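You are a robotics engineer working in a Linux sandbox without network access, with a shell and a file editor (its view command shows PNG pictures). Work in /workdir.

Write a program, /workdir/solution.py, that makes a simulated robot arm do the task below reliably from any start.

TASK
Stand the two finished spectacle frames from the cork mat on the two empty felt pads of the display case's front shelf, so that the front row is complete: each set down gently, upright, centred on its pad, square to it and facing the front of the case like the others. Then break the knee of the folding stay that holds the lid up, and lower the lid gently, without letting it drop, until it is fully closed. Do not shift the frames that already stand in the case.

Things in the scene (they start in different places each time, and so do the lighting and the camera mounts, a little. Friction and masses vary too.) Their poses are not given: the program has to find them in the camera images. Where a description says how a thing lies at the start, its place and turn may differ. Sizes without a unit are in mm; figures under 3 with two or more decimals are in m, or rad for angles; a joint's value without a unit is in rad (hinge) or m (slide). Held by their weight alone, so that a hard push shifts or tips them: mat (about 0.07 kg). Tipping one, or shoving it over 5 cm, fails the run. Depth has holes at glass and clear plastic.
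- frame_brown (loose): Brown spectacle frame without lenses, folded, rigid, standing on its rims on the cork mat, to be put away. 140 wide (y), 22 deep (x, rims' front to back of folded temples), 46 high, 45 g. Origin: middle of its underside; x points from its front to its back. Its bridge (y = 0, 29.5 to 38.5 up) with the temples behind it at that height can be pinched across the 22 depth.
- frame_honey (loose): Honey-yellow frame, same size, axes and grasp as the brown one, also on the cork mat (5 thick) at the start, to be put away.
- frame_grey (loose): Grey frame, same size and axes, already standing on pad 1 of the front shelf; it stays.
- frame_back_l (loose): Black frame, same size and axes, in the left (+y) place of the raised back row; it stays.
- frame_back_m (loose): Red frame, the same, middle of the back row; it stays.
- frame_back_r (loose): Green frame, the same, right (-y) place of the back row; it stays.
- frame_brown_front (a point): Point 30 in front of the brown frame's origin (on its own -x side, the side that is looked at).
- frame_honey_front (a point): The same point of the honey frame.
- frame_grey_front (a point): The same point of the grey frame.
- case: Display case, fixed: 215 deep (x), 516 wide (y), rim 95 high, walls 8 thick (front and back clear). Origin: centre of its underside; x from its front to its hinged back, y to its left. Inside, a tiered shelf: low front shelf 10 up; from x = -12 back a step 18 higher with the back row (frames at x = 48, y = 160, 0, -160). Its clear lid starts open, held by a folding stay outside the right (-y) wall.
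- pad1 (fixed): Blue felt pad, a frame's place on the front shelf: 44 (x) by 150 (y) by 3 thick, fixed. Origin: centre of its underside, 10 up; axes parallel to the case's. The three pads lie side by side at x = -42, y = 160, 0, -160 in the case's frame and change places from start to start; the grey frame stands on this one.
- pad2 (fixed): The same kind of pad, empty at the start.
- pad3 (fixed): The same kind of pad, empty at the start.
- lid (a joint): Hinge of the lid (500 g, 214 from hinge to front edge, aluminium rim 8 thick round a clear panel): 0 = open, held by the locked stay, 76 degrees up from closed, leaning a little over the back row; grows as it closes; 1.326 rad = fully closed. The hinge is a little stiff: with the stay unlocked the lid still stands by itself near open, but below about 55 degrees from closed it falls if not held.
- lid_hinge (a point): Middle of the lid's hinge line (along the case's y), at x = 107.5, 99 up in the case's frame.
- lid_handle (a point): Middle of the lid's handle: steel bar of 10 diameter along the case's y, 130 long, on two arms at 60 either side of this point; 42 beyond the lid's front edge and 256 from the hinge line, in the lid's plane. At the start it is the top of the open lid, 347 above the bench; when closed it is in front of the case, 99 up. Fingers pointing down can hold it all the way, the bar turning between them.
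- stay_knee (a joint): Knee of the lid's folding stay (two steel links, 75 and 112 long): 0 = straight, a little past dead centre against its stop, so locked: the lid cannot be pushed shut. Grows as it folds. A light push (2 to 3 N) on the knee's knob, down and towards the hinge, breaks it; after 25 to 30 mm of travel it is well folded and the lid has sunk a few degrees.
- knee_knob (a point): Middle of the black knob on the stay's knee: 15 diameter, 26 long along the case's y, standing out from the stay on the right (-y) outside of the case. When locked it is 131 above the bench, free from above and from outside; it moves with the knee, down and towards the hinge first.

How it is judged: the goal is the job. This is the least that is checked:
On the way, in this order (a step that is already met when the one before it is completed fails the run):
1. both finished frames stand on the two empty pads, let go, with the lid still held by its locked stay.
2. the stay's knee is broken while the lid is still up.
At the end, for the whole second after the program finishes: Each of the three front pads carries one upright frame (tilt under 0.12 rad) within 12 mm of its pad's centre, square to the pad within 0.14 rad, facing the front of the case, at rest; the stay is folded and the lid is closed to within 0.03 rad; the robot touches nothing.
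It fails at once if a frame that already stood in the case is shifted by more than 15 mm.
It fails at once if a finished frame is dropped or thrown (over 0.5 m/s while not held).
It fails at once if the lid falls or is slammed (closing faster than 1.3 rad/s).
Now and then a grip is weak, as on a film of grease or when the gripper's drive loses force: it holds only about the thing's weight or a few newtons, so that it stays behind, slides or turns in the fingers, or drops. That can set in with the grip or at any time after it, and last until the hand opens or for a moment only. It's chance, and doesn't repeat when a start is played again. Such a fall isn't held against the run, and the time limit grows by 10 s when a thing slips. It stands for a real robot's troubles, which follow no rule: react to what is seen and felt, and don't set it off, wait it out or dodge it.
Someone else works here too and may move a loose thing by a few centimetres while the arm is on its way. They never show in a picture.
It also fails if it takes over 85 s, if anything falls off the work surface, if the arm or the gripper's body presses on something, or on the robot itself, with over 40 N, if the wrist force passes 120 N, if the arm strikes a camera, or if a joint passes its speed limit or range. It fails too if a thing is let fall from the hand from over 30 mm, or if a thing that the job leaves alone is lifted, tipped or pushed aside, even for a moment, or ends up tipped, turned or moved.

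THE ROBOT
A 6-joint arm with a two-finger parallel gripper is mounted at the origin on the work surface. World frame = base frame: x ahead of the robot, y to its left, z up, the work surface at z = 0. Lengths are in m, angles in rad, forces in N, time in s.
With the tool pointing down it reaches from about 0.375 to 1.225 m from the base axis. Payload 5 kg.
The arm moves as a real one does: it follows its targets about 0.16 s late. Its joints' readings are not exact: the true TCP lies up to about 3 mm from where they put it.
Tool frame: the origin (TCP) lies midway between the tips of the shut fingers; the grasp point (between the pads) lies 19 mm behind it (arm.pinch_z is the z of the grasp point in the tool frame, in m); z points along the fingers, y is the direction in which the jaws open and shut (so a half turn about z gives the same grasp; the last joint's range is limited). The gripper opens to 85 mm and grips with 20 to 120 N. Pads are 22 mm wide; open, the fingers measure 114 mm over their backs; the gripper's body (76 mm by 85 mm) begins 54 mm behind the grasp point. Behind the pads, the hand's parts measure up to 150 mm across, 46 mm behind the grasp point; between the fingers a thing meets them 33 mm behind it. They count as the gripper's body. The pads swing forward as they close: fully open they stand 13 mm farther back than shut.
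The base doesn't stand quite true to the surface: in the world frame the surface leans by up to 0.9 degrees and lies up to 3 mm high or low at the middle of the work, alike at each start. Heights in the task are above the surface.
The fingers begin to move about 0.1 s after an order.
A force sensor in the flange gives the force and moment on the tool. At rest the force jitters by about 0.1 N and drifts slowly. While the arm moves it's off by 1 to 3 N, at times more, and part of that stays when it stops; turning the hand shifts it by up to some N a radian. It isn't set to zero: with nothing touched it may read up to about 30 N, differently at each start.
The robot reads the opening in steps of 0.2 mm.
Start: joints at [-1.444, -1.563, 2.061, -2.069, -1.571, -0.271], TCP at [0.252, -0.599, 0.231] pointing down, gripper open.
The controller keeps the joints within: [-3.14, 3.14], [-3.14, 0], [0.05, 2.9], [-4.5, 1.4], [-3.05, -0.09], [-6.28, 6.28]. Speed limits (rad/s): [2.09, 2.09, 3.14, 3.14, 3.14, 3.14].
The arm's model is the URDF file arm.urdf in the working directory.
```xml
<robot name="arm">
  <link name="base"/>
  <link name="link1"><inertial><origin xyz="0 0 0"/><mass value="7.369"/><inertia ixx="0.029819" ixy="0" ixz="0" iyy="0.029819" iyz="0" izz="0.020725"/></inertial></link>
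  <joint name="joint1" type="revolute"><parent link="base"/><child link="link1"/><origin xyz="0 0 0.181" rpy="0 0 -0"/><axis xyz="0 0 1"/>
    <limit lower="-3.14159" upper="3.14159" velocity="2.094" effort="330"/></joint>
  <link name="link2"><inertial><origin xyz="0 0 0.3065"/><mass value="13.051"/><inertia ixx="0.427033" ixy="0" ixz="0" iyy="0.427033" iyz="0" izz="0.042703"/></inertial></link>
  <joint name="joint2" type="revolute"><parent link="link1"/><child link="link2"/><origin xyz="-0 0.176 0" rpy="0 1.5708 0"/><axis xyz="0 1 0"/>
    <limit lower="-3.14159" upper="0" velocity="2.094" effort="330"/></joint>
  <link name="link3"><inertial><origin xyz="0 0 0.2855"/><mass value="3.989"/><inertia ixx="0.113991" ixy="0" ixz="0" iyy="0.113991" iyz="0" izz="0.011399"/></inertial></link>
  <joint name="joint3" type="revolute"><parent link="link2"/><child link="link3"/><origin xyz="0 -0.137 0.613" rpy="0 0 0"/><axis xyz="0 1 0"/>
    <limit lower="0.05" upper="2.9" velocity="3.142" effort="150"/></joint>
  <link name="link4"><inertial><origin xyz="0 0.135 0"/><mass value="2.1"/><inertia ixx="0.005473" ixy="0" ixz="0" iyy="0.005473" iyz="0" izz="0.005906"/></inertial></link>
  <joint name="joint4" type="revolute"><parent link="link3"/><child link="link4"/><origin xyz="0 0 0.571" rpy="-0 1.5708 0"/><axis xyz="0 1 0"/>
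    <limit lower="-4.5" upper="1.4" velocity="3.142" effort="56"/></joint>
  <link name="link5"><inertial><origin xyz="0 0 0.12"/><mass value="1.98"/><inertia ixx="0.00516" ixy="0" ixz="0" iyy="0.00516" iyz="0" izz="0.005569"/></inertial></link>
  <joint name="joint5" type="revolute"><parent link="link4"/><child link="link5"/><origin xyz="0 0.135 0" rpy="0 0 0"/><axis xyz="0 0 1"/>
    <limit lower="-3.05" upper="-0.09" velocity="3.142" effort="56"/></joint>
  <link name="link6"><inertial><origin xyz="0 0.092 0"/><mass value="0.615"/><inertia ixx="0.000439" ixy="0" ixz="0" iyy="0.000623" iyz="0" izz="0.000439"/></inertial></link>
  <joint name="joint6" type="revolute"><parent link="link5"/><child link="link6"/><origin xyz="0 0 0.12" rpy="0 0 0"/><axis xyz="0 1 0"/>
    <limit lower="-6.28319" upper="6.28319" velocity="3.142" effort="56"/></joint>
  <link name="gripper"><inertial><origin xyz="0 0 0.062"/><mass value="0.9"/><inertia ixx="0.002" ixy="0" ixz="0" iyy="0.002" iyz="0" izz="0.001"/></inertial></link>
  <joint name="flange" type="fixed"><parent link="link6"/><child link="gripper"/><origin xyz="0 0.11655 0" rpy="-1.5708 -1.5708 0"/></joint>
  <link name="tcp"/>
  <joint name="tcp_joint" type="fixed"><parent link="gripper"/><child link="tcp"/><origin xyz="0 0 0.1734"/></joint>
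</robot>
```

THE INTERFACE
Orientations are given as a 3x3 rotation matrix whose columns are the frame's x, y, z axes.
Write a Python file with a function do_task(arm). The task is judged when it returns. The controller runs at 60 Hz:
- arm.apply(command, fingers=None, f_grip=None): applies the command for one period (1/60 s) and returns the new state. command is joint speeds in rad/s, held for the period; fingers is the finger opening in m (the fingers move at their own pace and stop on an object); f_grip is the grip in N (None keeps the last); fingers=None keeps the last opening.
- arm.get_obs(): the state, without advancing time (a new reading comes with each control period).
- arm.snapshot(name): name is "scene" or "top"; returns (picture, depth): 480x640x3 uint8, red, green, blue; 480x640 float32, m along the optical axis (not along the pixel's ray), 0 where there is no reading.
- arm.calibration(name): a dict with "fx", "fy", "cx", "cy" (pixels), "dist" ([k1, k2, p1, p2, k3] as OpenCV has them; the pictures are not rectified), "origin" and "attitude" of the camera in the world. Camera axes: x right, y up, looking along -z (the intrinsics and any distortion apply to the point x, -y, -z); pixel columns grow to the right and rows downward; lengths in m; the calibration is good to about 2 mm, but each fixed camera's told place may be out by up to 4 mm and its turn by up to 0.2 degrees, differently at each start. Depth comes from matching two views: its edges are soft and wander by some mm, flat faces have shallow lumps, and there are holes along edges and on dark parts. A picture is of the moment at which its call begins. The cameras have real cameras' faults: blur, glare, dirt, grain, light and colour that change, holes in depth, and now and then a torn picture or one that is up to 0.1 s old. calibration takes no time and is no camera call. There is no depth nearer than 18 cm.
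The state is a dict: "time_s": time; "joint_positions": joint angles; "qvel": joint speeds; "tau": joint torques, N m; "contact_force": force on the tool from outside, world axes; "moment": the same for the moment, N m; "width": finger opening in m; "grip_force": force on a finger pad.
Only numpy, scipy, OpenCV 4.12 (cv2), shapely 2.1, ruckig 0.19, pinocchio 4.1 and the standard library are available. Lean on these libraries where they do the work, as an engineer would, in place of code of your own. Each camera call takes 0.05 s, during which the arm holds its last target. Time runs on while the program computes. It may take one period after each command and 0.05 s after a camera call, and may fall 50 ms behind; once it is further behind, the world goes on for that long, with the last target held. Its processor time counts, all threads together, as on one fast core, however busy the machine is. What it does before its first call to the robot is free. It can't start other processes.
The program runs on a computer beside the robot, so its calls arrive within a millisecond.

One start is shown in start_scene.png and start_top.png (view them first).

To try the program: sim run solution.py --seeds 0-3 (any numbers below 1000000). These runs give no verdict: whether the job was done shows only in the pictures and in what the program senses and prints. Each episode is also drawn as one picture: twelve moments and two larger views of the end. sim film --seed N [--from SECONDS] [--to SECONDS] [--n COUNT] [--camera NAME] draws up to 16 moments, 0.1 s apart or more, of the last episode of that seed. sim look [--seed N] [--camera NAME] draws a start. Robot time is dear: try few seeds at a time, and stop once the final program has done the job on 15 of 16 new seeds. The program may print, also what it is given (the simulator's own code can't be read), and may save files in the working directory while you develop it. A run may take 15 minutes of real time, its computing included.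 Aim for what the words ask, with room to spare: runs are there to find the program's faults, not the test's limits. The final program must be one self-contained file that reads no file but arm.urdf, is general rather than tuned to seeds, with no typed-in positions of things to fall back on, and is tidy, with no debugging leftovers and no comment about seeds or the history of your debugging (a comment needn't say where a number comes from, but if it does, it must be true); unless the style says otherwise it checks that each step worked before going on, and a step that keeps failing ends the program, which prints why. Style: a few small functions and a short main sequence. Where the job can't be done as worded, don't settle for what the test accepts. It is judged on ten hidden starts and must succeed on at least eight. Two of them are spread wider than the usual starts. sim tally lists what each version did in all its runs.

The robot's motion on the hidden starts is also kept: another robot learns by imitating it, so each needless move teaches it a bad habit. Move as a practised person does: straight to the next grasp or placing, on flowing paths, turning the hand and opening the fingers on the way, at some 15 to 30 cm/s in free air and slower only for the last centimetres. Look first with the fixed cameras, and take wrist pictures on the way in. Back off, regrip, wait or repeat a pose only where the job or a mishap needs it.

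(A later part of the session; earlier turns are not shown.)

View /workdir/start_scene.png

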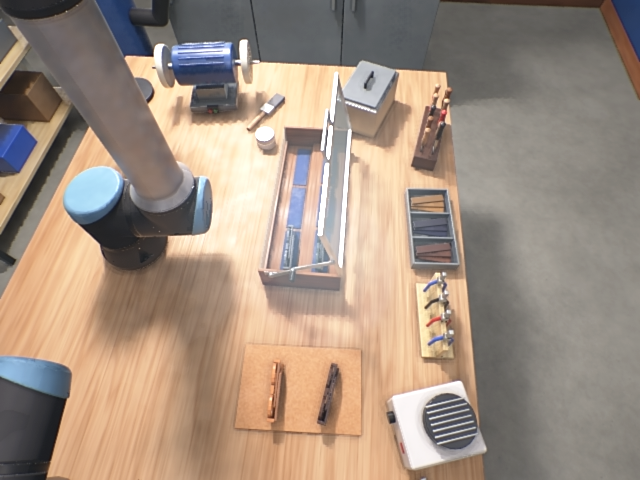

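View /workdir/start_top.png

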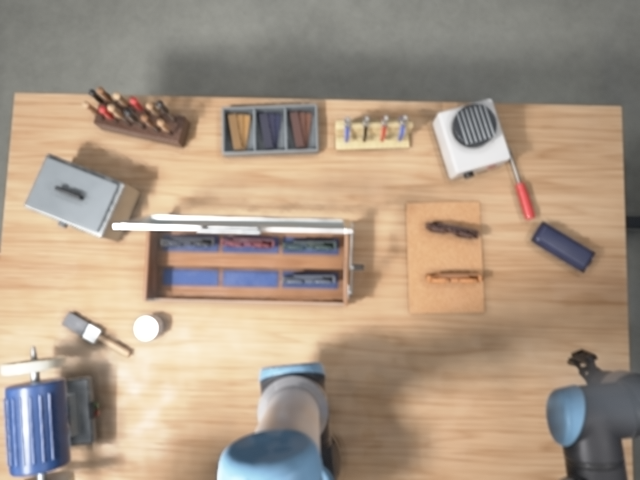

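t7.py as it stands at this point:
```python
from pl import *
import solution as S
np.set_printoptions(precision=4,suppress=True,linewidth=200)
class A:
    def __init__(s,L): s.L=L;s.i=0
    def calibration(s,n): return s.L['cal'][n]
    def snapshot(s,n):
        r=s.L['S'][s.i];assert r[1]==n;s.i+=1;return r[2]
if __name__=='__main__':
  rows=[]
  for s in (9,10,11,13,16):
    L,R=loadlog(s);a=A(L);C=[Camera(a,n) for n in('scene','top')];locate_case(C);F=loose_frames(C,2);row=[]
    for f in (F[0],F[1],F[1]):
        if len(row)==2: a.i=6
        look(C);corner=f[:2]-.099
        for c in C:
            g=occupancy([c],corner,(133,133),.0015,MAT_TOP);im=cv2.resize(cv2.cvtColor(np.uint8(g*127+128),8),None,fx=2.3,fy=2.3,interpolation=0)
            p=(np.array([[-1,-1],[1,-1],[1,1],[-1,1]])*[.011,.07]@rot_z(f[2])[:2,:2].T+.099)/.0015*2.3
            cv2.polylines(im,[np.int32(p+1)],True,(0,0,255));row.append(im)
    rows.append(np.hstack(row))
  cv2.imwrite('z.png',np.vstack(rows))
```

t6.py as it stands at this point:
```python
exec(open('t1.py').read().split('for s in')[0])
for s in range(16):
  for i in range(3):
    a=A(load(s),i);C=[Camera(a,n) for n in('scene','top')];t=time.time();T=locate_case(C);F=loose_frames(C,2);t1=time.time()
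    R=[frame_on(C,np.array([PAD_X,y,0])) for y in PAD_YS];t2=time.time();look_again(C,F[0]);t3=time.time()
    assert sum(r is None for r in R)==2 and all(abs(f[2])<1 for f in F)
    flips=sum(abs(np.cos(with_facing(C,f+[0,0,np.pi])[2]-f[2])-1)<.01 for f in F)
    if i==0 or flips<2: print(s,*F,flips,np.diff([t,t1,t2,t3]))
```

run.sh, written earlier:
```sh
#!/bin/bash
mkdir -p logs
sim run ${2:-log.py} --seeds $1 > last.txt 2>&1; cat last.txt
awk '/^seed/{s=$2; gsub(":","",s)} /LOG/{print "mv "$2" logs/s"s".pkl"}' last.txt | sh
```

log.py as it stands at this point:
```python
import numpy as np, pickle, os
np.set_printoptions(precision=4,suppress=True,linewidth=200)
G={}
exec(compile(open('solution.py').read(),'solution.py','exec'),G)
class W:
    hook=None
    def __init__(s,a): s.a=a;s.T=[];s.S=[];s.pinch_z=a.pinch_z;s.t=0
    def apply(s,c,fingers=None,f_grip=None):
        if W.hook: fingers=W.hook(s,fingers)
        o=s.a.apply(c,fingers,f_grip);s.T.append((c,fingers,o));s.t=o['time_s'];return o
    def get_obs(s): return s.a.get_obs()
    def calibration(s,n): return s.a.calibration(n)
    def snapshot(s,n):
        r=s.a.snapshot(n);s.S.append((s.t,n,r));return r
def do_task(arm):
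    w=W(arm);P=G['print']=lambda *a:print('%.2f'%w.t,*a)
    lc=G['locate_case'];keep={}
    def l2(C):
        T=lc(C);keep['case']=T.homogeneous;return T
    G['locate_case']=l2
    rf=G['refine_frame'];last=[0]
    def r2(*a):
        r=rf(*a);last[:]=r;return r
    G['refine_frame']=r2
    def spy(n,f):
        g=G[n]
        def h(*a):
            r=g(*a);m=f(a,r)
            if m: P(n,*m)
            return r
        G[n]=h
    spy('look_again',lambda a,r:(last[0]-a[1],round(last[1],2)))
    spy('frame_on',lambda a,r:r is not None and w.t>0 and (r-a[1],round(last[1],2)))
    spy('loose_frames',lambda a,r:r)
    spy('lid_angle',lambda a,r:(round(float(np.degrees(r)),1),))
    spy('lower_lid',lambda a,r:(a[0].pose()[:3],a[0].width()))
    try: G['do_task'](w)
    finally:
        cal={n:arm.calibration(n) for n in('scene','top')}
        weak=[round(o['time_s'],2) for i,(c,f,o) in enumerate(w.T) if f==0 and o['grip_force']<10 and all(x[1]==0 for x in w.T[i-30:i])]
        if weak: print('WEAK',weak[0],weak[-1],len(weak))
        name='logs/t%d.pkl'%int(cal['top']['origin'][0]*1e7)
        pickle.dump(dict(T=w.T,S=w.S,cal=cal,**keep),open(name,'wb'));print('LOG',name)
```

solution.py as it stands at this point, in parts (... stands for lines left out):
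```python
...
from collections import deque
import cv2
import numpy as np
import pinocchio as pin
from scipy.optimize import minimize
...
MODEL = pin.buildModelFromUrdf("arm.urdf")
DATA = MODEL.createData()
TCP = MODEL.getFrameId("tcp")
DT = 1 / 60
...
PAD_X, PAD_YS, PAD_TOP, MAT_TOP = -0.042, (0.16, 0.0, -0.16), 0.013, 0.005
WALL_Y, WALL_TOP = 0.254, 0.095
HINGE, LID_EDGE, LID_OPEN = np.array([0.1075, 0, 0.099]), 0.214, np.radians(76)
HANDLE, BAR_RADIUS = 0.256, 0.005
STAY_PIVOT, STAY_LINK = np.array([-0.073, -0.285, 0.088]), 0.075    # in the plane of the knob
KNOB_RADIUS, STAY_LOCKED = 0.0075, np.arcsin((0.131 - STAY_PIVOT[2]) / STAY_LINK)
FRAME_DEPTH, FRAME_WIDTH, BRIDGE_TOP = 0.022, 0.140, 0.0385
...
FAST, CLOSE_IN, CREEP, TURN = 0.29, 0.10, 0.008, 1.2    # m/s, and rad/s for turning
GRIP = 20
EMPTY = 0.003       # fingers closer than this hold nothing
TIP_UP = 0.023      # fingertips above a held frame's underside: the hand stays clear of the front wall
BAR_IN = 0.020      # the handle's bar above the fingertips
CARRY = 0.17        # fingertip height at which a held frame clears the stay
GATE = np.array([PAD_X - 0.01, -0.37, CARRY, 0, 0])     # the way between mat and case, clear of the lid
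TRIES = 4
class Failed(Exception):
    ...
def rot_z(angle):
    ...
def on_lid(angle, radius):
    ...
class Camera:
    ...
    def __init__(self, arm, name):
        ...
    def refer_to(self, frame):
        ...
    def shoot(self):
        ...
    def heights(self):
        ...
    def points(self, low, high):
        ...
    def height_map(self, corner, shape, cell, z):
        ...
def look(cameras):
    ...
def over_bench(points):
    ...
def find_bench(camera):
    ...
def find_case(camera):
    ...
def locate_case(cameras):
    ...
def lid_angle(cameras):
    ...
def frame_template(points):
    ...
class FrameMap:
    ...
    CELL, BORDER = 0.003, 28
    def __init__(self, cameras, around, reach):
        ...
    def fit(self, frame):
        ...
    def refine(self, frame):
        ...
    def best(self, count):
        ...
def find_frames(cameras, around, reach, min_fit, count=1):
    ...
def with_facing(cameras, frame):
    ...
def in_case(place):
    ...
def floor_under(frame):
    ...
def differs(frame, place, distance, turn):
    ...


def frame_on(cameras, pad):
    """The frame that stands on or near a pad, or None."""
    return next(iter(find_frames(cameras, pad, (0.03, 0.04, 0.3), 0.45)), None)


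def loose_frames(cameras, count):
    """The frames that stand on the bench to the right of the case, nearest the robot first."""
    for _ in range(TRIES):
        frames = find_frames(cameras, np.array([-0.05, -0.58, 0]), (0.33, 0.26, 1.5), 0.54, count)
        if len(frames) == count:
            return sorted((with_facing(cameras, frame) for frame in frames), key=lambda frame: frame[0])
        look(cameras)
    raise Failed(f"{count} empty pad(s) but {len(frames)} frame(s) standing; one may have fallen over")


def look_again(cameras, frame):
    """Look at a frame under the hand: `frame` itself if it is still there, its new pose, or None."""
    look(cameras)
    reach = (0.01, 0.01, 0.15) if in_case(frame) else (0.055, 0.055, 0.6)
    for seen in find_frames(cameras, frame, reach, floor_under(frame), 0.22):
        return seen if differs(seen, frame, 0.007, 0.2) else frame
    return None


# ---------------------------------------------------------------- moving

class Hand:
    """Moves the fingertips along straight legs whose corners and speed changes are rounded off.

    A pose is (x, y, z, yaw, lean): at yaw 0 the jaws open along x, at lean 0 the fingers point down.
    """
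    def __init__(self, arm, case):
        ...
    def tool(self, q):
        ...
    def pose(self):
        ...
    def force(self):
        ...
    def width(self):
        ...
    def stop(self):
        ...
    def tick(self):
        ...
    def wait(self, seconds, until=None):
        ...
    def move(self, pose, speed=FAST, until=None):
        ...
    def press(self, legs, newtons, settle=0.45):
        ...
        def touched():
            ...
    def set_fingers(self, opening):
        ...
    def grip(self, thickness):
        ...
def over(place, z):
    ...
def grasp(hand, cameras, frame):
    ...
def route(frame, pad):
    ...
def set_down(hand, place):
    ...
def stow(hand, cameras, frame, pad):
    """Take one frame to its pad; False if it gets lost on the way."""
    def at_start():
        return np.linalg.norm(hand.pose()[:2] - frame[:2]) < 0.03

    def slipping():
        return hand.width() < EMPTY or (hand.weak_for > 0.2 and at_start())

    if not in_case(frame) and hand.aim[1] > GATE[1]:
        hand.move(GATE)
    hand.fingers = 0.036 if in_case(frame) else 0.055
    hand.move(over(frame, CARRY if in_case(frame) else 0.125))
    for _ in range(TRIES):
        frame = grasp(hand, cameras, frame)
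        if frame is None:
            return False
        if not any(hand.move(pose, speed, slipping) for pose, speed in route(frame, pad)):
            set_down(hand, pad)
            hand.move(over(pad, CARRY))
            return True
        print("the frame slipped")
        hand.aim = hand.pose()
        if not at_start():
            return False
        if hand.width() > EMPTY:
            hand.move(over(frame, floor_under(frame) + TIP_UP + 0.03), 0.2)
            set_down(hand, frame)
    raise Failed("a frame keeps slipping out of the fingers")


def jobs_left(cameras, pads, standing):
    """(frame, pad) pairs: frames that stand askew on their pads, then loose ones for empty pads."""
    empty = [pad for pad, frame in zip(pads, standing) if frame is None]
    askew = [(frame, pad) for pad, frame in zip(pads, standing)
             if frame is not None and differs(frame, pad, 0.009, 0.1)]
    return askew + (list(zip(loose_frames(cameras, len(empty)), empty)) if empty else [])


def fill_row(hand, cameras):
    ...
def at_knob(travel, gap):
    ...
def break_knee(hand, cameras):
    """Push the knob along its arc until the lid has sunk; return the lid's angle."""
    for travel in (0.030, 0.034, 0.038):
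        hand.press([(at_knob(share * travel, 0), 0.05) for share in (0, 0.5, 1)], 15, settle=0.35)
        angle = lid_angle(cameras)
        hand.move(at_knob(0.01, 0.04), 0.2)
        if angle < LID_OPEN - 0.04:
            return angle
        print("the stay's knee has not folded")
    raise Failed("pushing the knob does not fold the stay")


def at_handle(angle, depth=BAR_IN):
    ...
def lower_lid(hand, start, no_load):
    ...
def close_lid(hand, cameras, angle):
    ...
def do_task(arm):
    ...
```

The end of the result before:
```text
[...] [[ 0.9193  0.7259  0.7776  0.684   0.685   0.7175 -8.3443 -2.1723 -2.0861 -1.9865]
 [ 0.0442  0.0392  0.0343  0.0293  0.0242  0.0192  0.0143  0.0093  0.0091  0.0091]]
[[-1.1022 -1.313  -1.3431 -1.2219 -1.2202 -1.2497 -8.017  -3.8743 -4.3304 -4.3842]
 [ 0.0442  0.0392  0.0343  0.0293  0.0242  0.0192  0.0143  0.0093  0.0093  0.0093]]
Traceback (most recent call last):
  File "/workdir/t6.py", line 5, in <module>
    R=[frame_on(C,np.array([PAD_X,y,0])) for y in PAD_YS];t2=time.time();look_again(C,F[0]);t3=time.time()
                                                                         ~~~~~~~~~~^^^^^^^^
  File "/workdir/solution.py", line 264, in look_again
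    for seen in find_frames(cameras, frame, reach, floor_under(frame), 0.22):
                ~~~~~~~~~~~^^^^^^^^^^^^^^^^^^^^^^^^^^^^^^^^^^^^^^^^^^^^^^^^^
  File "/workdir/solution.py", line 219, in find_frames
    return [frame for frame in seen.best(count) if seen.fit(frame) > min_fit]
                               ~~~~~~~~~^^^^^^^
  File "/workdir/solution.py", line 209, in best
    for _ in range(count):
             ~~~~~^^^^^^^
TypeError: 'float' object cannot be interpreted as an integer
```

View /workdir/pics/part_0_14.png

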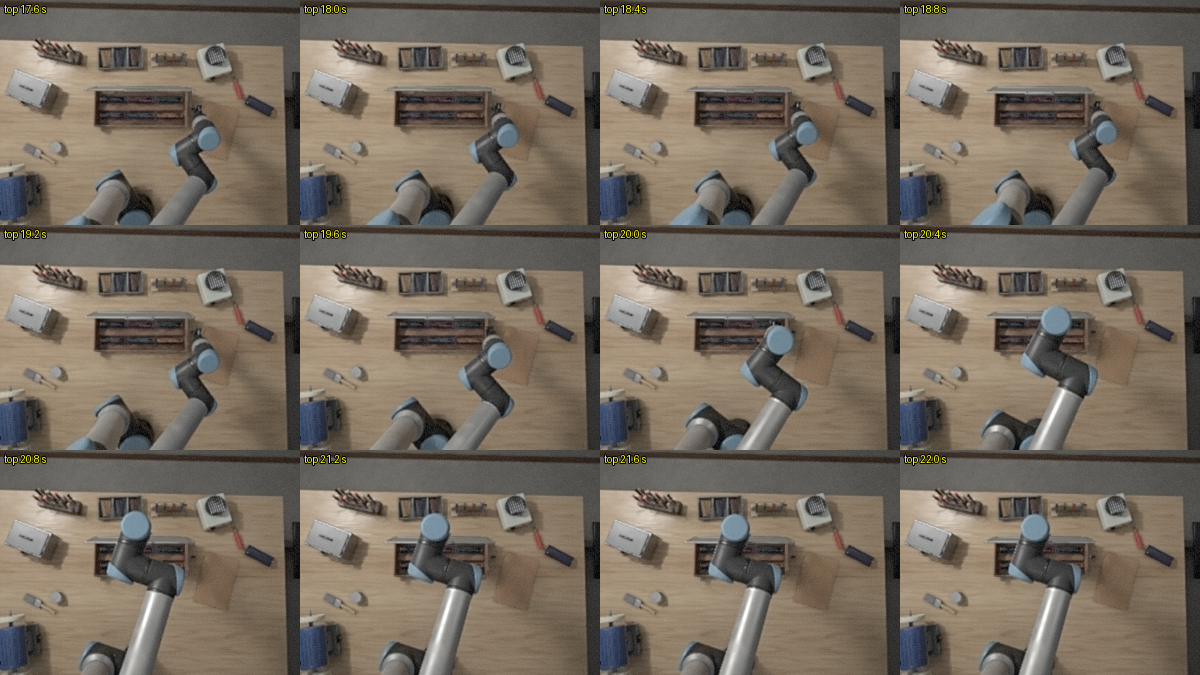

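```bash
cd /workdir; cat > t9.py <<'E'
from t7 import *
for s in (3,7,9,10,13,14,15,16):
    L,R=loadlog(s);a=A(L);C=[Camera(a,n) for n in('scene','top')];locate_case(C);a.i=len(L['S'])-4;t=L['S'][a.i][0]
    an=np.degrees(lid_angle(C));p=np.vstack([c.points(.097,.14) for c in C]);p=p[(p[:,1]<-.274)&(p[:,1]>-.3)&(p[:,0]>-.005)&(p[:,0]<.03)]
    k=(R[:,0]>t-1.6)&(R[:,0]<t+.3);r=R[k][::6];d=r[:,1:4]-STAY_PIVOT
    print(s,round(an,1),len(p));print('  trav',((STAY_LOCKED-np.arctan2(d[:,2],d[:,0]))*75+7.5).round(0)-15);print('  My  ',(r[:,10]-r[3,10]).round(2));print('  grip',r[:,8].round(1))
E
python t9.py; sim film --seed 14 --from 17.4 --to 18.9 --n 4 --camera scene
```

```text
3 70.9 37
  trav [-41. -35. -28. -23. -17. -13.  -8.  -3.   2.   6.  10.  13.  15.  15.  15.  13.  -7. -14.]
  My   [-0.   -0.02 -0.03  0.   -0.01 -0.46 -0.46 -0.4  -0.43 -0.41 -0.17  0.11  0.25  0.3  -0.02 -0.02 -0.02  0.01]
  grip [0.  0.  0.  0.  0.  1.  0.9 0.9 0.9 0.9 0.9 0.9 0.8 0.9 0.  0.  0.  0. ]
7 72.1 37
  trav [-41. -36. -29. -23. -18. -13.  -9.  -4.   1.   5.  10.  13.  14.  15.  15.  13.   7. -13.]
  My   [ 0.02  0.   -0.01  0.    0.    0.07 -0.55 -0.49 -0.5  -0.51 -0.49 -0.42 -0.32 -0.28 -0.18  0.01  0.02  0.02]
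  grip [0.  0.  0.  0.  0.  0.5 1.  0.9 0.9 0.9 0.9 0.8 0.8 0.8 0.3 0.  0.  0. ]
9 72.8 24
  trav [-52. -51. -47. -42. -37. -32. -28. -23. -18. -13.  -8.  -3.   2.   7.  10.  14.  14.]
  My   [-0.25 -0.02  0.02  0.   -0.   -0.    0.   -0.01  0.01 -0.26 -0.53 -0.55 -0.55 -0.55 -0.49 -0.37 -0.3 ]
  grip [0.  0.  0.  0.  0.  0.  0.  0.  0.  1.  0.9 0.9 0.9 0.9 0.8 0.8 0.5]
10 72.7 32
  trav [-52. -51. -47. -43. -38. -34. -29. -24. -19. -14.  -9.  -4.   0.   5.  10.  12.  14.]
  My   [-0.28 -0.04  0.05  0.    0.02  0.04  0.04  0.03  0.03 -0.1  -0.33 -0.41 -0.42 -0.43 -0.41 -0.37 -0.3 ]
  grip [0.  0.  0.  0.  0.  0.  0.  0.  0.  1.1 0.8 0.9 0.9 0.9 0.9 0.8 0.7]
13 72.8 33
  trav [-52. -51. -47. -42. -37. -33. -28. -23. -18. -13.  -8.  -3.   1.   6.  10.  13.  14.]
  My   [-0.24 -0.01  0.03  0.    0.01  0.04  0.01  0.02  0.01 -0.15 -0.28 -0.33 -0.35 -0.38 -0.42 -0.27 -0.27]
  grip [0.  0.  0.  0.  0.  0.  0.  0.  0.  0.9 0.7 0.8 0.8 0.8 0.8 0.8 0.5]
14 73.4 30
  trav [-52. -51. -47. -42. -36. -31. -26. -21. -16. -11.  -7.  -2.   3.   7.  11.  14.  15.]
  My   [-0.26 -0.04  0.03  0.   -0.01 -0.   -0.01 -0.01 -0.02  0.   -0.4  -0.43 -0.43 -0.44 -0.42 -0.39 -0.3 ]
  grip [0.  0.  0.  0.  0.  0.  0.  0.  0.  0.  0.8 0.8 0.9 0.9 0.8 0.8 0.5]
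15 73.1 24
  trav [-52. -51. -47. -43. -38. -33. -28. -23. -18. -13.  -8.  -3.   1.   6.  10.  13.  14.]
  My   [-0.3  -0.06  0.04  0.   -0.01 -0.    0.   -0.   -0.01  0.02 -0.36 -0.4  -0.42 -0.43 -0.49 -0.42 -0.4 ]
  grip [0.  0.  0.  0.  0.  0.  0.  0.  0.  0.2 0.8 0.8 0.9 0.9 0.8 0.8 0.7]
16 72.2 33
  trav [-52. -51. -47. -42. -37. -32. -27. -22. -17. -12.  -7.  -3.   2.   7.  11.  14.  14.]
  My   [-0.2  -0.02  0.03  0.    0.03  0.02  0.02  0.03  0.02 -0.32 -0.27 -0.3  -0.35 -0.41 -0.35 -0.18 -0.22]
  grip [0.  0.  0.  0.  0.  0.  0.  0.  0.  1.  0.7 0.7 0.8 0.8 0.8 0.8 0.5]
picture: /workdir/pics/part_1_14.png
```

```bash
cd /workdir; python - <<'E'
s=open('solution.py').read()
a=s.index('def look_again');b=s.index('# ---------------------------------------------------------------- moving')
s=s[:a]+'''def look_again(cameras, frame):
    """Look at a frame that the hand partly hides: `frame` itself if unmoved, its new pose, or None."""
    look(cameras)
    seen = FrameMap(cameras, frame, (0.01, 0.01, 0.15) if in_case(frame) else (0.055, 0.055, 0.6))
    best, = seen.best(1)
    if seen.fit(best) < seen.fit(frame) + 0.07:
        return frame
    return best if seen.fit(best) > 0.27 else None


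'''+s[b:]
a=s.index('def grasp');b=s.index('def route')
s=s[:a]+'''def opening_for(frame):
    return 0.036 if in_case(frame) else 0.055


def grasp(hand, cameras, frame):
    """Pinch a frame at its bridge, following it if it is moved; return where it stands, or None."""
    floor = floor_under(frame)
    for _ in range(TRIES + 2):
        hand.fingers = opening_for(frame)
        hand.move(over(frame, floor + 0.07), 0.2)
        hand.wait(0.15)
        seen = look_again(cameras, frame)
        if seen is None:
            return None
        if seen is not frame:
            print("the frame has moved")
            frame = seen
            continue
        blocked = hand.press([(over(frame, floor + TIP_UP), CLOSE_IN)], 8, settle=0.33)
        if not blocked and look_again(cameras, frame) is frame and hand.grip(FRAME_DEPTH):
            return frame
        print("no good grip on the frame")
        hand.set_fingers(opening_for(frame))
    raise Failed("could not get a grip on a frame")


'''+s[b:]
s=s.replace("    hand.fingers = 0.036 if in_case(frame) else 0.055\n","    hand.fingers = opening_for(frame)\n")
s=s.replace("(0.030, 0.034, 0.038)","(0.032, 0.036, 0.040)").replace("LID_OPEN - 0.04:","LID_OPEN - 0.03:")
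open('solution.py','w').write(s)
s=open('log.py').read()
s=s.replace("s.S.append((s.t,n,r))","s.S.append((s.t,n,(r[0][::2,::2].copy(),r[1]) if len(s.S)<24 else (r[0][::2,::2].copy(),None)))")
s=s.replace("""    rf=G['refine_frame'];last=[0]
    def r2(*a):
        r=rf(*a);last[:]=r;return r
    G['refine_frame']=r2
""","""    FM=G['FrameMap'];rf=FM.refine;last=[0]
    def r2(m,f):
        r=rf(m,f);last[:]=r,float(m.fit(r)),float(m.fit(r)-m.fit(m.around));return r
    FM.refine=r2
""").replace("spy('look_again',lambda a,r:(last[0]-a[1],round(last[1],2)))","spy('look_again',lambda a,r:last[2]>.03 and (last[0]-a[1],round(last[1],2),round(last[2],3)))")
open('log.py','w').write(s)
E
sed -i 's/^sim run.*/sim run ${2:-log.py} --seeds $1 > last.txt 2>\&1; sed "s,np.float64,,g; s,array,,g; s,(forces.*limit),," last.txt | grep -v -E "printed|LOG"/' run.sh
cat > inj1.py <<'E'
exec(open('log.py').read())
# stale first estimates (as if moved), frame stays behind once, second placing off by 11 mm, lid bar lost once near open
lf=G['loose_frames'];n=[0]
def lf2(c,k):
    r=lf(c,k);n[0]+=1
    return [r[0]+[.025,.02,.15],r[1]+[-.01,-.035,0]] if n[0]==1 else r
G['loose_frames']=lf2
st=dict(g=0,t=None,l=None,sd=0)
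rt=G['route']
def rt2(f,p):
    st['g']+=1
    if st['g']==1: st['t']=0
    return rt(f,p)
G['route']=rt2
sd=G['set_down']
def sd2(h,p):
    st['sd']+=1
    return sd(h,p+[.004,.011,0] if st['sd']==2 else p)
G['set_down']=sd2
ll=G['lower_lid']
def ll2(h,s,n):
    if st['l'] is None:
        st['l']=1;h.set_fingers(.03);h.move(h.aim+[0,0,.035,0,0]);h.wait(.5);h.set_fingers(0)
    return ll(h,s,n)
G['lower_lid']=ll2
def hook(w,f):
    if st['t'] is not None:
        st['t']+=1
        if st['t']<31: return .025 if f==0 else f
    return f
W.hook=hook
E
cat > t10.py <<'E'
from t7 import *
L,R=loadlog(11);a=A(L);C=[Camera(a,n) for n in('scene','top')];look(C);P=[find_case(c) for c in C];print([p is None for p in P]);print(pin.log6(P[0].actInv(P[1])).vector)
E
python t10.py; python t6.py | wc -l; ./run.sh 10,12 inj1.py || true
```

```text
[False, True]
17
seed 10: ran (37.24 s, 0.06 s of it while the program computed)
  peaks : {'wrist_N': 81.22, 'joint_speed': 0.52}
    0.00 loose_frames [-0.0229 -0.5541  0.104 ] [ 0.0848 -0.6256  0.4234]
    1.60 look_again [-0.0232 -0.0203 -0.1802] 0.4 0.42
    1.60 the frame has moved
    3.77 the frame slipped
    4.93 look_again [-0.0032  0.0024 -0.0004] 0.47 0.066
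    5.85 look_again [-0.0037  0.001   0.0132] 0.41 0.054
    15.38 look_again [0.0109 0.0354 0.0547] 0.48 0.474
    15.38 the frame has moved
    16.75 look_again [ 0.0046  0.     -0.1355] 0.24 0.048
    22.58 frame_on [0.0065 0.004  0.0081] 0.66
    22.58 frame_on [ 0.006   0.0007 -0.001 ] 0.75
    24.10 lid_angle 72.5
    28.77 lower_lid [0.0305 0.     0.3581] 0.0
    30.02 lid_angle 72.4
    30.02 the lid is still 72 degrees open
    34.58 lower_lid [-0.1475 -0.0004  0.0753] 0.009145
    35.78 lid_angle 0.6
    35.78 done: the front row is complete and the lid is closed
    WEAK 17.47 17.52 4
seed 12: ran (25.47 s)
  peaks : {'wrist_N': 46.98, 'joint_speed': 0.46}
    0.00 loose_frames [-0.0721 -0.4992  0.1109] [ 0.0522 -0.5344  0.4773]
    1.85 look_again [-0.0218 -0.0193 -0.2407] 0.48 0.537
    1.85 the frame has moved
    3.23 look_again [-0.0038  0.0001  0.1114] 0.4 0.049
    4.07 the frame slipped
    14.98 look_again [0.0099 0.0343 0.0122] 0.39 0.461
    14.98 the frame has moved
    16.33 look_again [ 0.0078  0.003  -0.1986] 0.34 0.038
    23.07 frame_on [0.0057 0.0024 0.0227] 0.72
    23.67 frame_on [ 0.006   0.002  -0.0001] 0.74
    23.67 the front row is not right yet
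    23.67 stopped: 1 empty pad(s) but 0 frame(s) standing; one may have fallen over
    WEAK 4.82 4.85 3
seed 10 drawn, picture: /workdir/pics/film_35_10.png
seed 12 drawn, picture: /workdir/pics/film_35_12.png
2 run
Traceback (most recent call last):
  File "/workdir/t10.py", line 2, in <module>
    L,R=loadlog(11);a=A(L);C=[Camera(a,n) for n in('scene','top')];look(C);P=[find_case(c) for c in C];print([p is None for p in P]);print(pin.log6(P[0].actInv(P[1])).vector)
                                                                                                                                                    ~~~~~~~~~~~^^^^^^
Boost.Python.ArgumentError: Python argument types in
    SE3.actInv(SE3, NoneType)
did not match C++ signature:
    actInv(pinocchio::SE3Tpl<double, 0> {lvalue} self, pinocchio::InertiaTpl<double, 0> inertia)
    actInv(pinocchio::SE3Tpl<double, 0> {lvalue} self, pinocchio::ForceTpl<double, 0> force)
    actInv(pinocchio::SE3Tpl<double, 0> {lvalue} self, pinocchio::MotionTpl<double, 0> motion)
    actInv(pinocchio::SE3Tpl<double, 0> {lvalue} self, pinocchio::SE3Tpl<double, 0> M)
    actInv(pinocchio::SE3Tpl<double, 0> {lvalue} self, Eigen::Matrix<double, 3, 1, 0, 3, 1> point)
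```

```bash
cd /workdir; cat > t10.py <<'E'
from t7 import *
L,R=loadlog(11);a=A(L);C=[Camera(a,n) for n in('scene','top')];ims=[]
for i in range(2):
    look(C);c=C[1];c.refer_to(find_bench(c));ims.append(dev.hcol(np.nan_to_num(c.heights()),np.isfinite(c.depth),0,.35));ims.append(L['S'][2*i+1][2][0][...,::-1])
cv2.imwrite('z3.png',np.vstack([np.hstack(ims[:2]),np.hstack(ims[2:])]))
L,R=loadlog(10);F=np.linalg.norm(R[:,4:7],axis=1);print(R[F>30][:,:9])
E
python t10.py; python pl.py 12 >/dev/null 2>&1; sim film --seed 12 --from 2.8 --to 10.3 --n 16
```

View /workdir/z3.png

View /workdir/z.png

View /workdir/pics/film_35_12.png

```text
[[  4.45    -0.046   -0.5745   0.0414   5.9168   8.3444  32.9393   0.      17.8398]
 [  4.4667  -0.0455  -0.5748   0.041    3.8017   5.6216  38.3851   0.      19.0241]
 [  4.4833  -0.0452  -0.5753   0.0407   2.1802   8.5925  48.2394   0.      24.132 ]
 [  4.5     -0.0448  -0.5757   0.0404   0.9331  11.1149  57.8874   0.      28.9004]
 [  4.5167  -0.0445  -0.5761   0.0401   0.5618  13.4045  67.1069   0.      33.2455]
 [  4.5333  -0.0442  -0.5765   0.0398   0.9319  15.0426  73.512    0.      36.6474]
 [  4.55    -0.0439  -0.5768   0.0396   1.5248  16.371   79.032   -0.      39.2389]
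 [  4.5667  -0.0437  -0.5771   0.0394   1.7994  16.5632  82.6306  -0.      40.9517]
 [  4.5833  -0.0434  -0.5774   0.0392   2.5087  16.4131  84.4057  -0.      41.7673]
 [  4.6     -0.0432  -0.5776   0.0391   3.5715  15.0196  83.6525  -0.      41.6207]
 [  4.6167  -0.0431  -0.5778   0.0391   3.4422  13.3217  81.4543  -0.      40.4989]
 [  4.6333  -0.043   -0.5779   0.039    2.8977  10.6572  77.27    -0.      38.4146]
 [  4.65    -0.043   -0.5781   0.0391   2.4406   6.3488  71.141   -0.      35.3209]
 [  4.6667  -0.043   -0.5782   0.0392   1.7526   2.291   63.2157  -0.      31.3804]
 [  4.6833  -0.0432  -0.5782   0.0393   0.8546  -2.4898  53.4494  -0.      26.6153]
 [  4.7     -0.0433  -0.5782   0.0396   0.4407  -8.0071  42.7309  -0.      21.3607]
 [  4.7167  -0.0436  -0.5782   0.0399   0.4618  -4.7523  34.8091  -0.      17.4129]
 [ 34.6333  -0.1536  -0.0003   0.075  -13.382   -2.8296  28.4685   0.0091  29.5111]
 [ 34.65    -0.1536  -0.0003   0.075  -15.3775  -3.3852  29.7851   0.0091  29.7121]
 [ 34.6667  -0.1536  -0.0004   0.0751 -15.0779  -3.0147  26.9918   0.0091  29.443 ]]
picture: /workdir/pics/part_2_12.png
```

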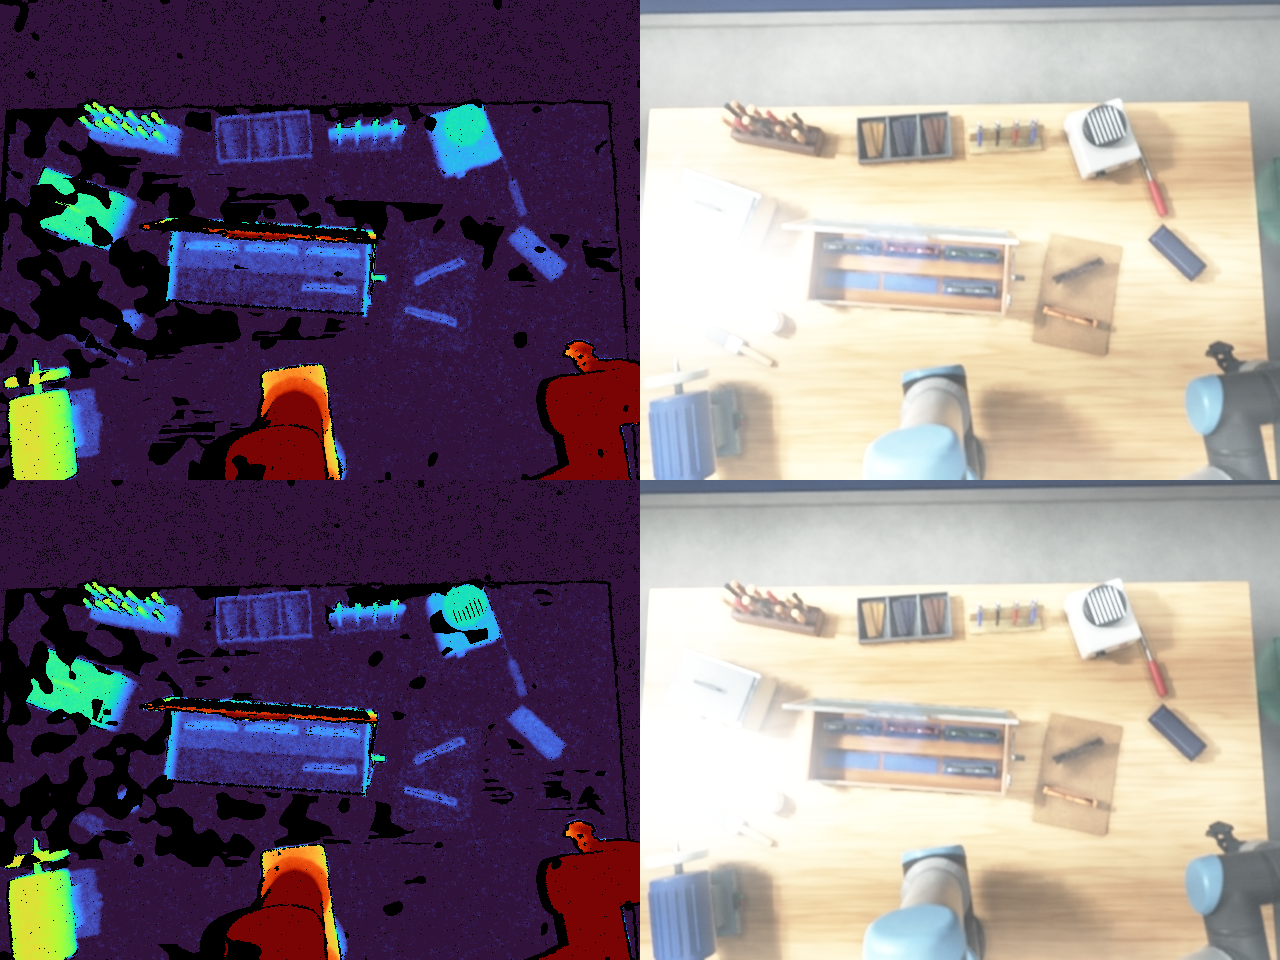

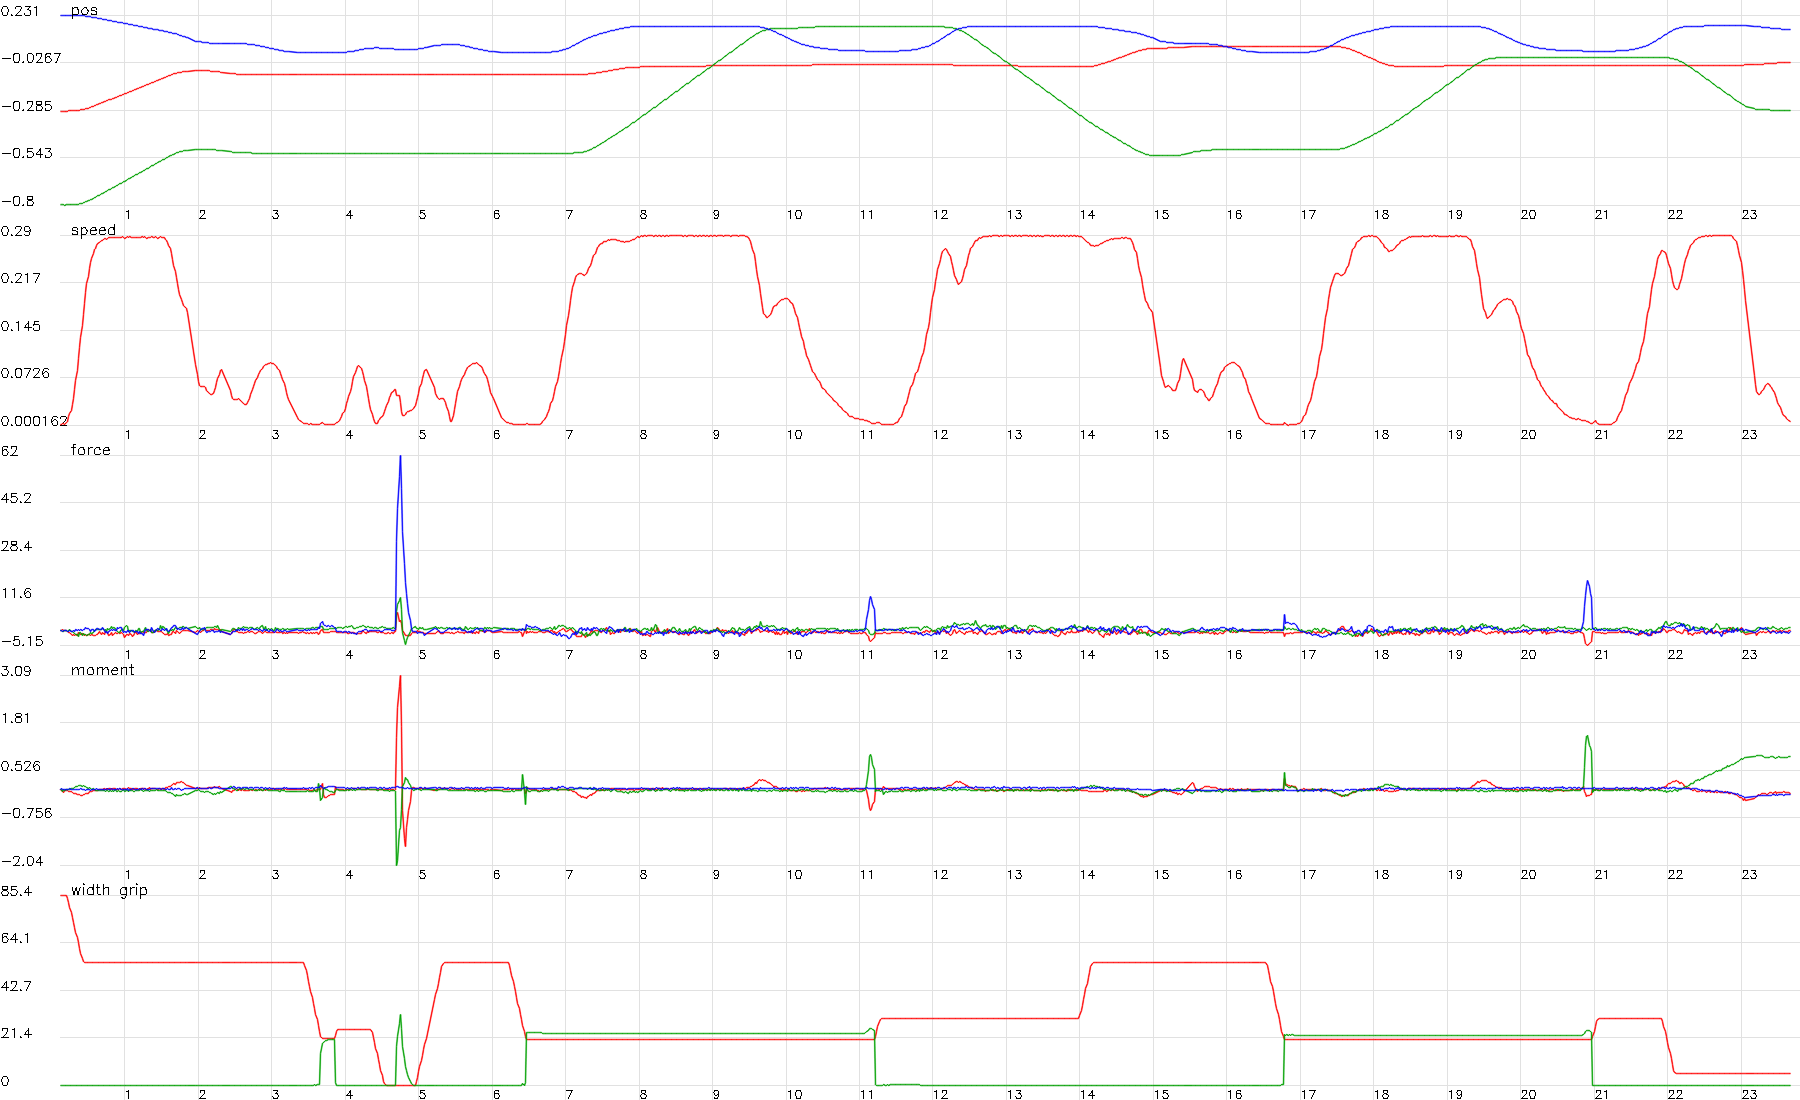

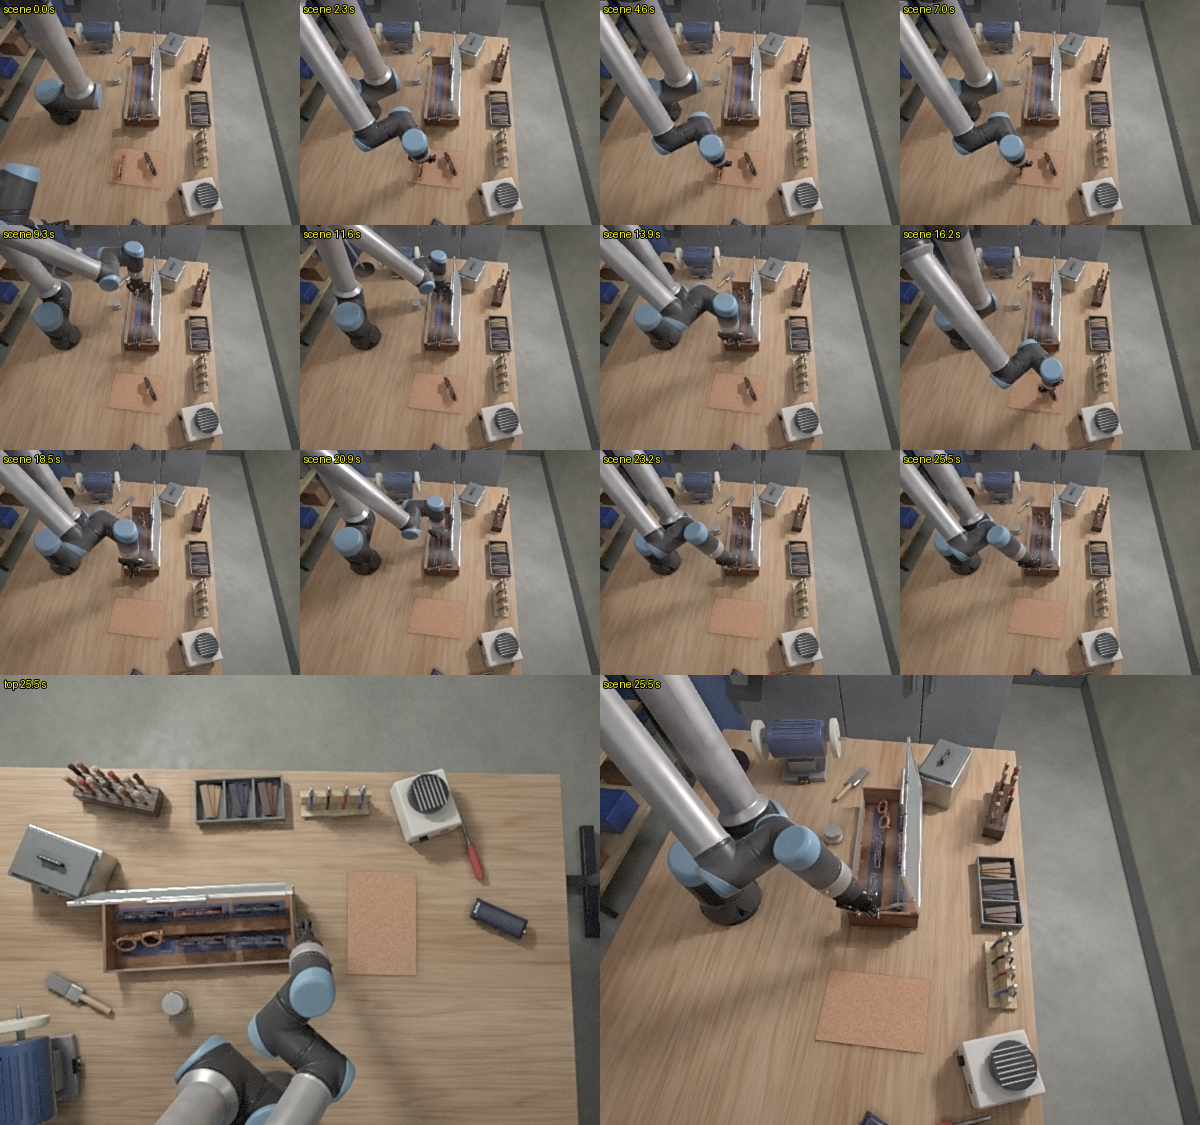

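```bash
cd /workdir; cat > t11.py <<'E'
from t7 import *
L,R=loadlog(12);k=(R[:,0]>11.0)&(R[:,0]<12.2);print(R[k][::2][:,[0,1,2,3,4,5,6,7,8]])
for s in range(17):
    L,R=loadlog(s);f=np.array([x[1] or 0 for x in L['T']]);k=(abs(f-.031)<.0015)&(R[:,7]>.027)&(R[:,8]>.02);print(s,R[k,0].round(2)[[0,-1]] if k.any() else '',R[k,8].max() if k.any() else '')
E
python t11.py; sim film --seed 12 --from 11.0 --to 12.6 --n 4 --camera scene
```

```text
[[11.0167 -0.038   0.171   0.0362 -1.0191  0.2123 -0.1884  0.0205 23.3069]
 [11.05   -0.0381  0.171   0.0359 -0.7105  0.5043 -0.301   0.0205 23.3103]
 [11.0833 -0.038   0.171   0.0356 -0.8023  0.8425  0.8109  0.0205 23.4661]
 [11.1167 -0.038   0.171   0.0354 -2.1604 -0.0247  7.4623  0.0205 24.5693]
 [11.15   -0.0378  0.171   0.0353 -4.0526 -1.2769 12.0271  0.0205 25.5595]
 [11.1833 -0.0377  0.1711  0.0354 -3.0624 -1.3133  9.2678  0.0205 25.0438]
 [11.2167 -0.0377  0.1711  0.0354 -0.7821  0.3058  0.1373  0.0219  0.0376]
 [11.25   -0.0378  0.171   0.0354 -1.1566 -0.0459  0.1103  0.0263  0.    ]
 [11.2833 -0.0379  0.171   0.0354 -1.0752  0.1342  0.2007  0.0296  0.    ]
 [11.3167 -0.038   0.171   0.0354 -1.0912  0.2933  0.1436  0.0299  0.    ]
 [11.35   -0.038   0.171   0.0355 -0.8532  0.1986  0.339   0.0301  0.    ]
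 [11.3833 -0.038   0.171   0.0355 -0.9459  0.3117 -0.0806  0.0301  0.0807]
 [11.4167 -0.038   0.171   0.0355 -0.9869  0.2011  0.2653  0.0301  0.0057]
 [11.45   -0.038   0.171   0.0355 -0.8618  0.1812  0.1614  0.0301  0.0215]
 [11.4833 -0.038   0.171   0.0355 -0.8589  0.1754  0.0232  0.0301  0.0173]
 [11.5167 -0.038   0.171   0.0356 -0.6952  0.1737  0.4822  0.0301  0.0166]
 [11.55   -0.0381  0.1709  0.0359 -0.585   0.5417  0.082   0.0301  0.0164]
 [11.5833 -0.0381  0.1709  0.0363 -0.9643  0.8626  0.1407  0.0301  0.0171]
 [11.6167 -0.0381  0.1709  0.0371 -0.7412  0.597   0.0277  0.0301  0.0173]
 [11.65   -0.0381  0.1709  0.0382 -0.5935  0.7285 -0.8109  0.0301  0.0176]
 [11.6833 -0.0381  0.1709  0.0397 -0.8344  1.1709 -0.5618  0.0301  0.0178]
 [11.7167 -0.0381  0.1709  0.0416 -0.9315  0.9599 -0.2745  0.0301  0.0167]
 [11.75   -0.0381  0.1709  0.0438 -1.2639  1.0773 -0.5104  0.0301  0.0148]
 [11.7833 -0.0381  0.1709  0.0464 -0.6323  1.0539 -0.6365  0.0301  0.0152]
 [11.8167 -0.0381  0.1709  0.0493 -1.1235  0.5034 -1.2509  0.0301  0.0154]
 [11.85   -0.0381  0.1709  0.0526 -0.914   0.5012 -1.3608  0.0301  0.    ]
 [11.8833 -0.0381  0.1707  0.0563 -0.6705  1.2331 -1.5762  0.0301  0.    ]
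 [11.9167 -0.0382  0.1705  0.0605  0.0075  1.4155 -1.229   0.0301  0.    ]
 [11.95   -0.0383  0.1702  0.0654 -0.7467  0.7771 -1.5451  0.0301  0.    ]
 [11.9833 -0.0385  0.1698  0.0711 -0.1851  0.2224 -1.8149  0.0301  0.    ]
 [12.0167 -0.0386  0.1693  0.0776  0.016  -0.1915 -1.0816  0.0301  0.    ]
 [12.05   -0.0388  0.1687  0.0848 -0.9941  0.3661 -1.4778  0.0301  0.    ]
 [12.0833 -0.039   0.168   0.0927 -1.0641  0.6857 -1.6059  0.0301  0.    ]
 [12.1167 -0.0392  0.1672  0.1011 -0.2835  1.1589 -0.3645  0.0301  0.    ]
 [12.15   -0.0395  0.1663  0.1099 -0.4612  0.9387  0.7182  0.0301  0.    ]
 [12.1833 -0.0397  0.1652  0.1187 -1.252   0.5537 -0.5781  0.0301  0.    ]]
0  
1  
2  
3  
4  
5  
6  
7  
8  
9  
10  
11  
12 [11.33 11.45] 0.21567558738752268
13  
14  
15  
16  
picture: /workdir/pics/part_3_12.png
```

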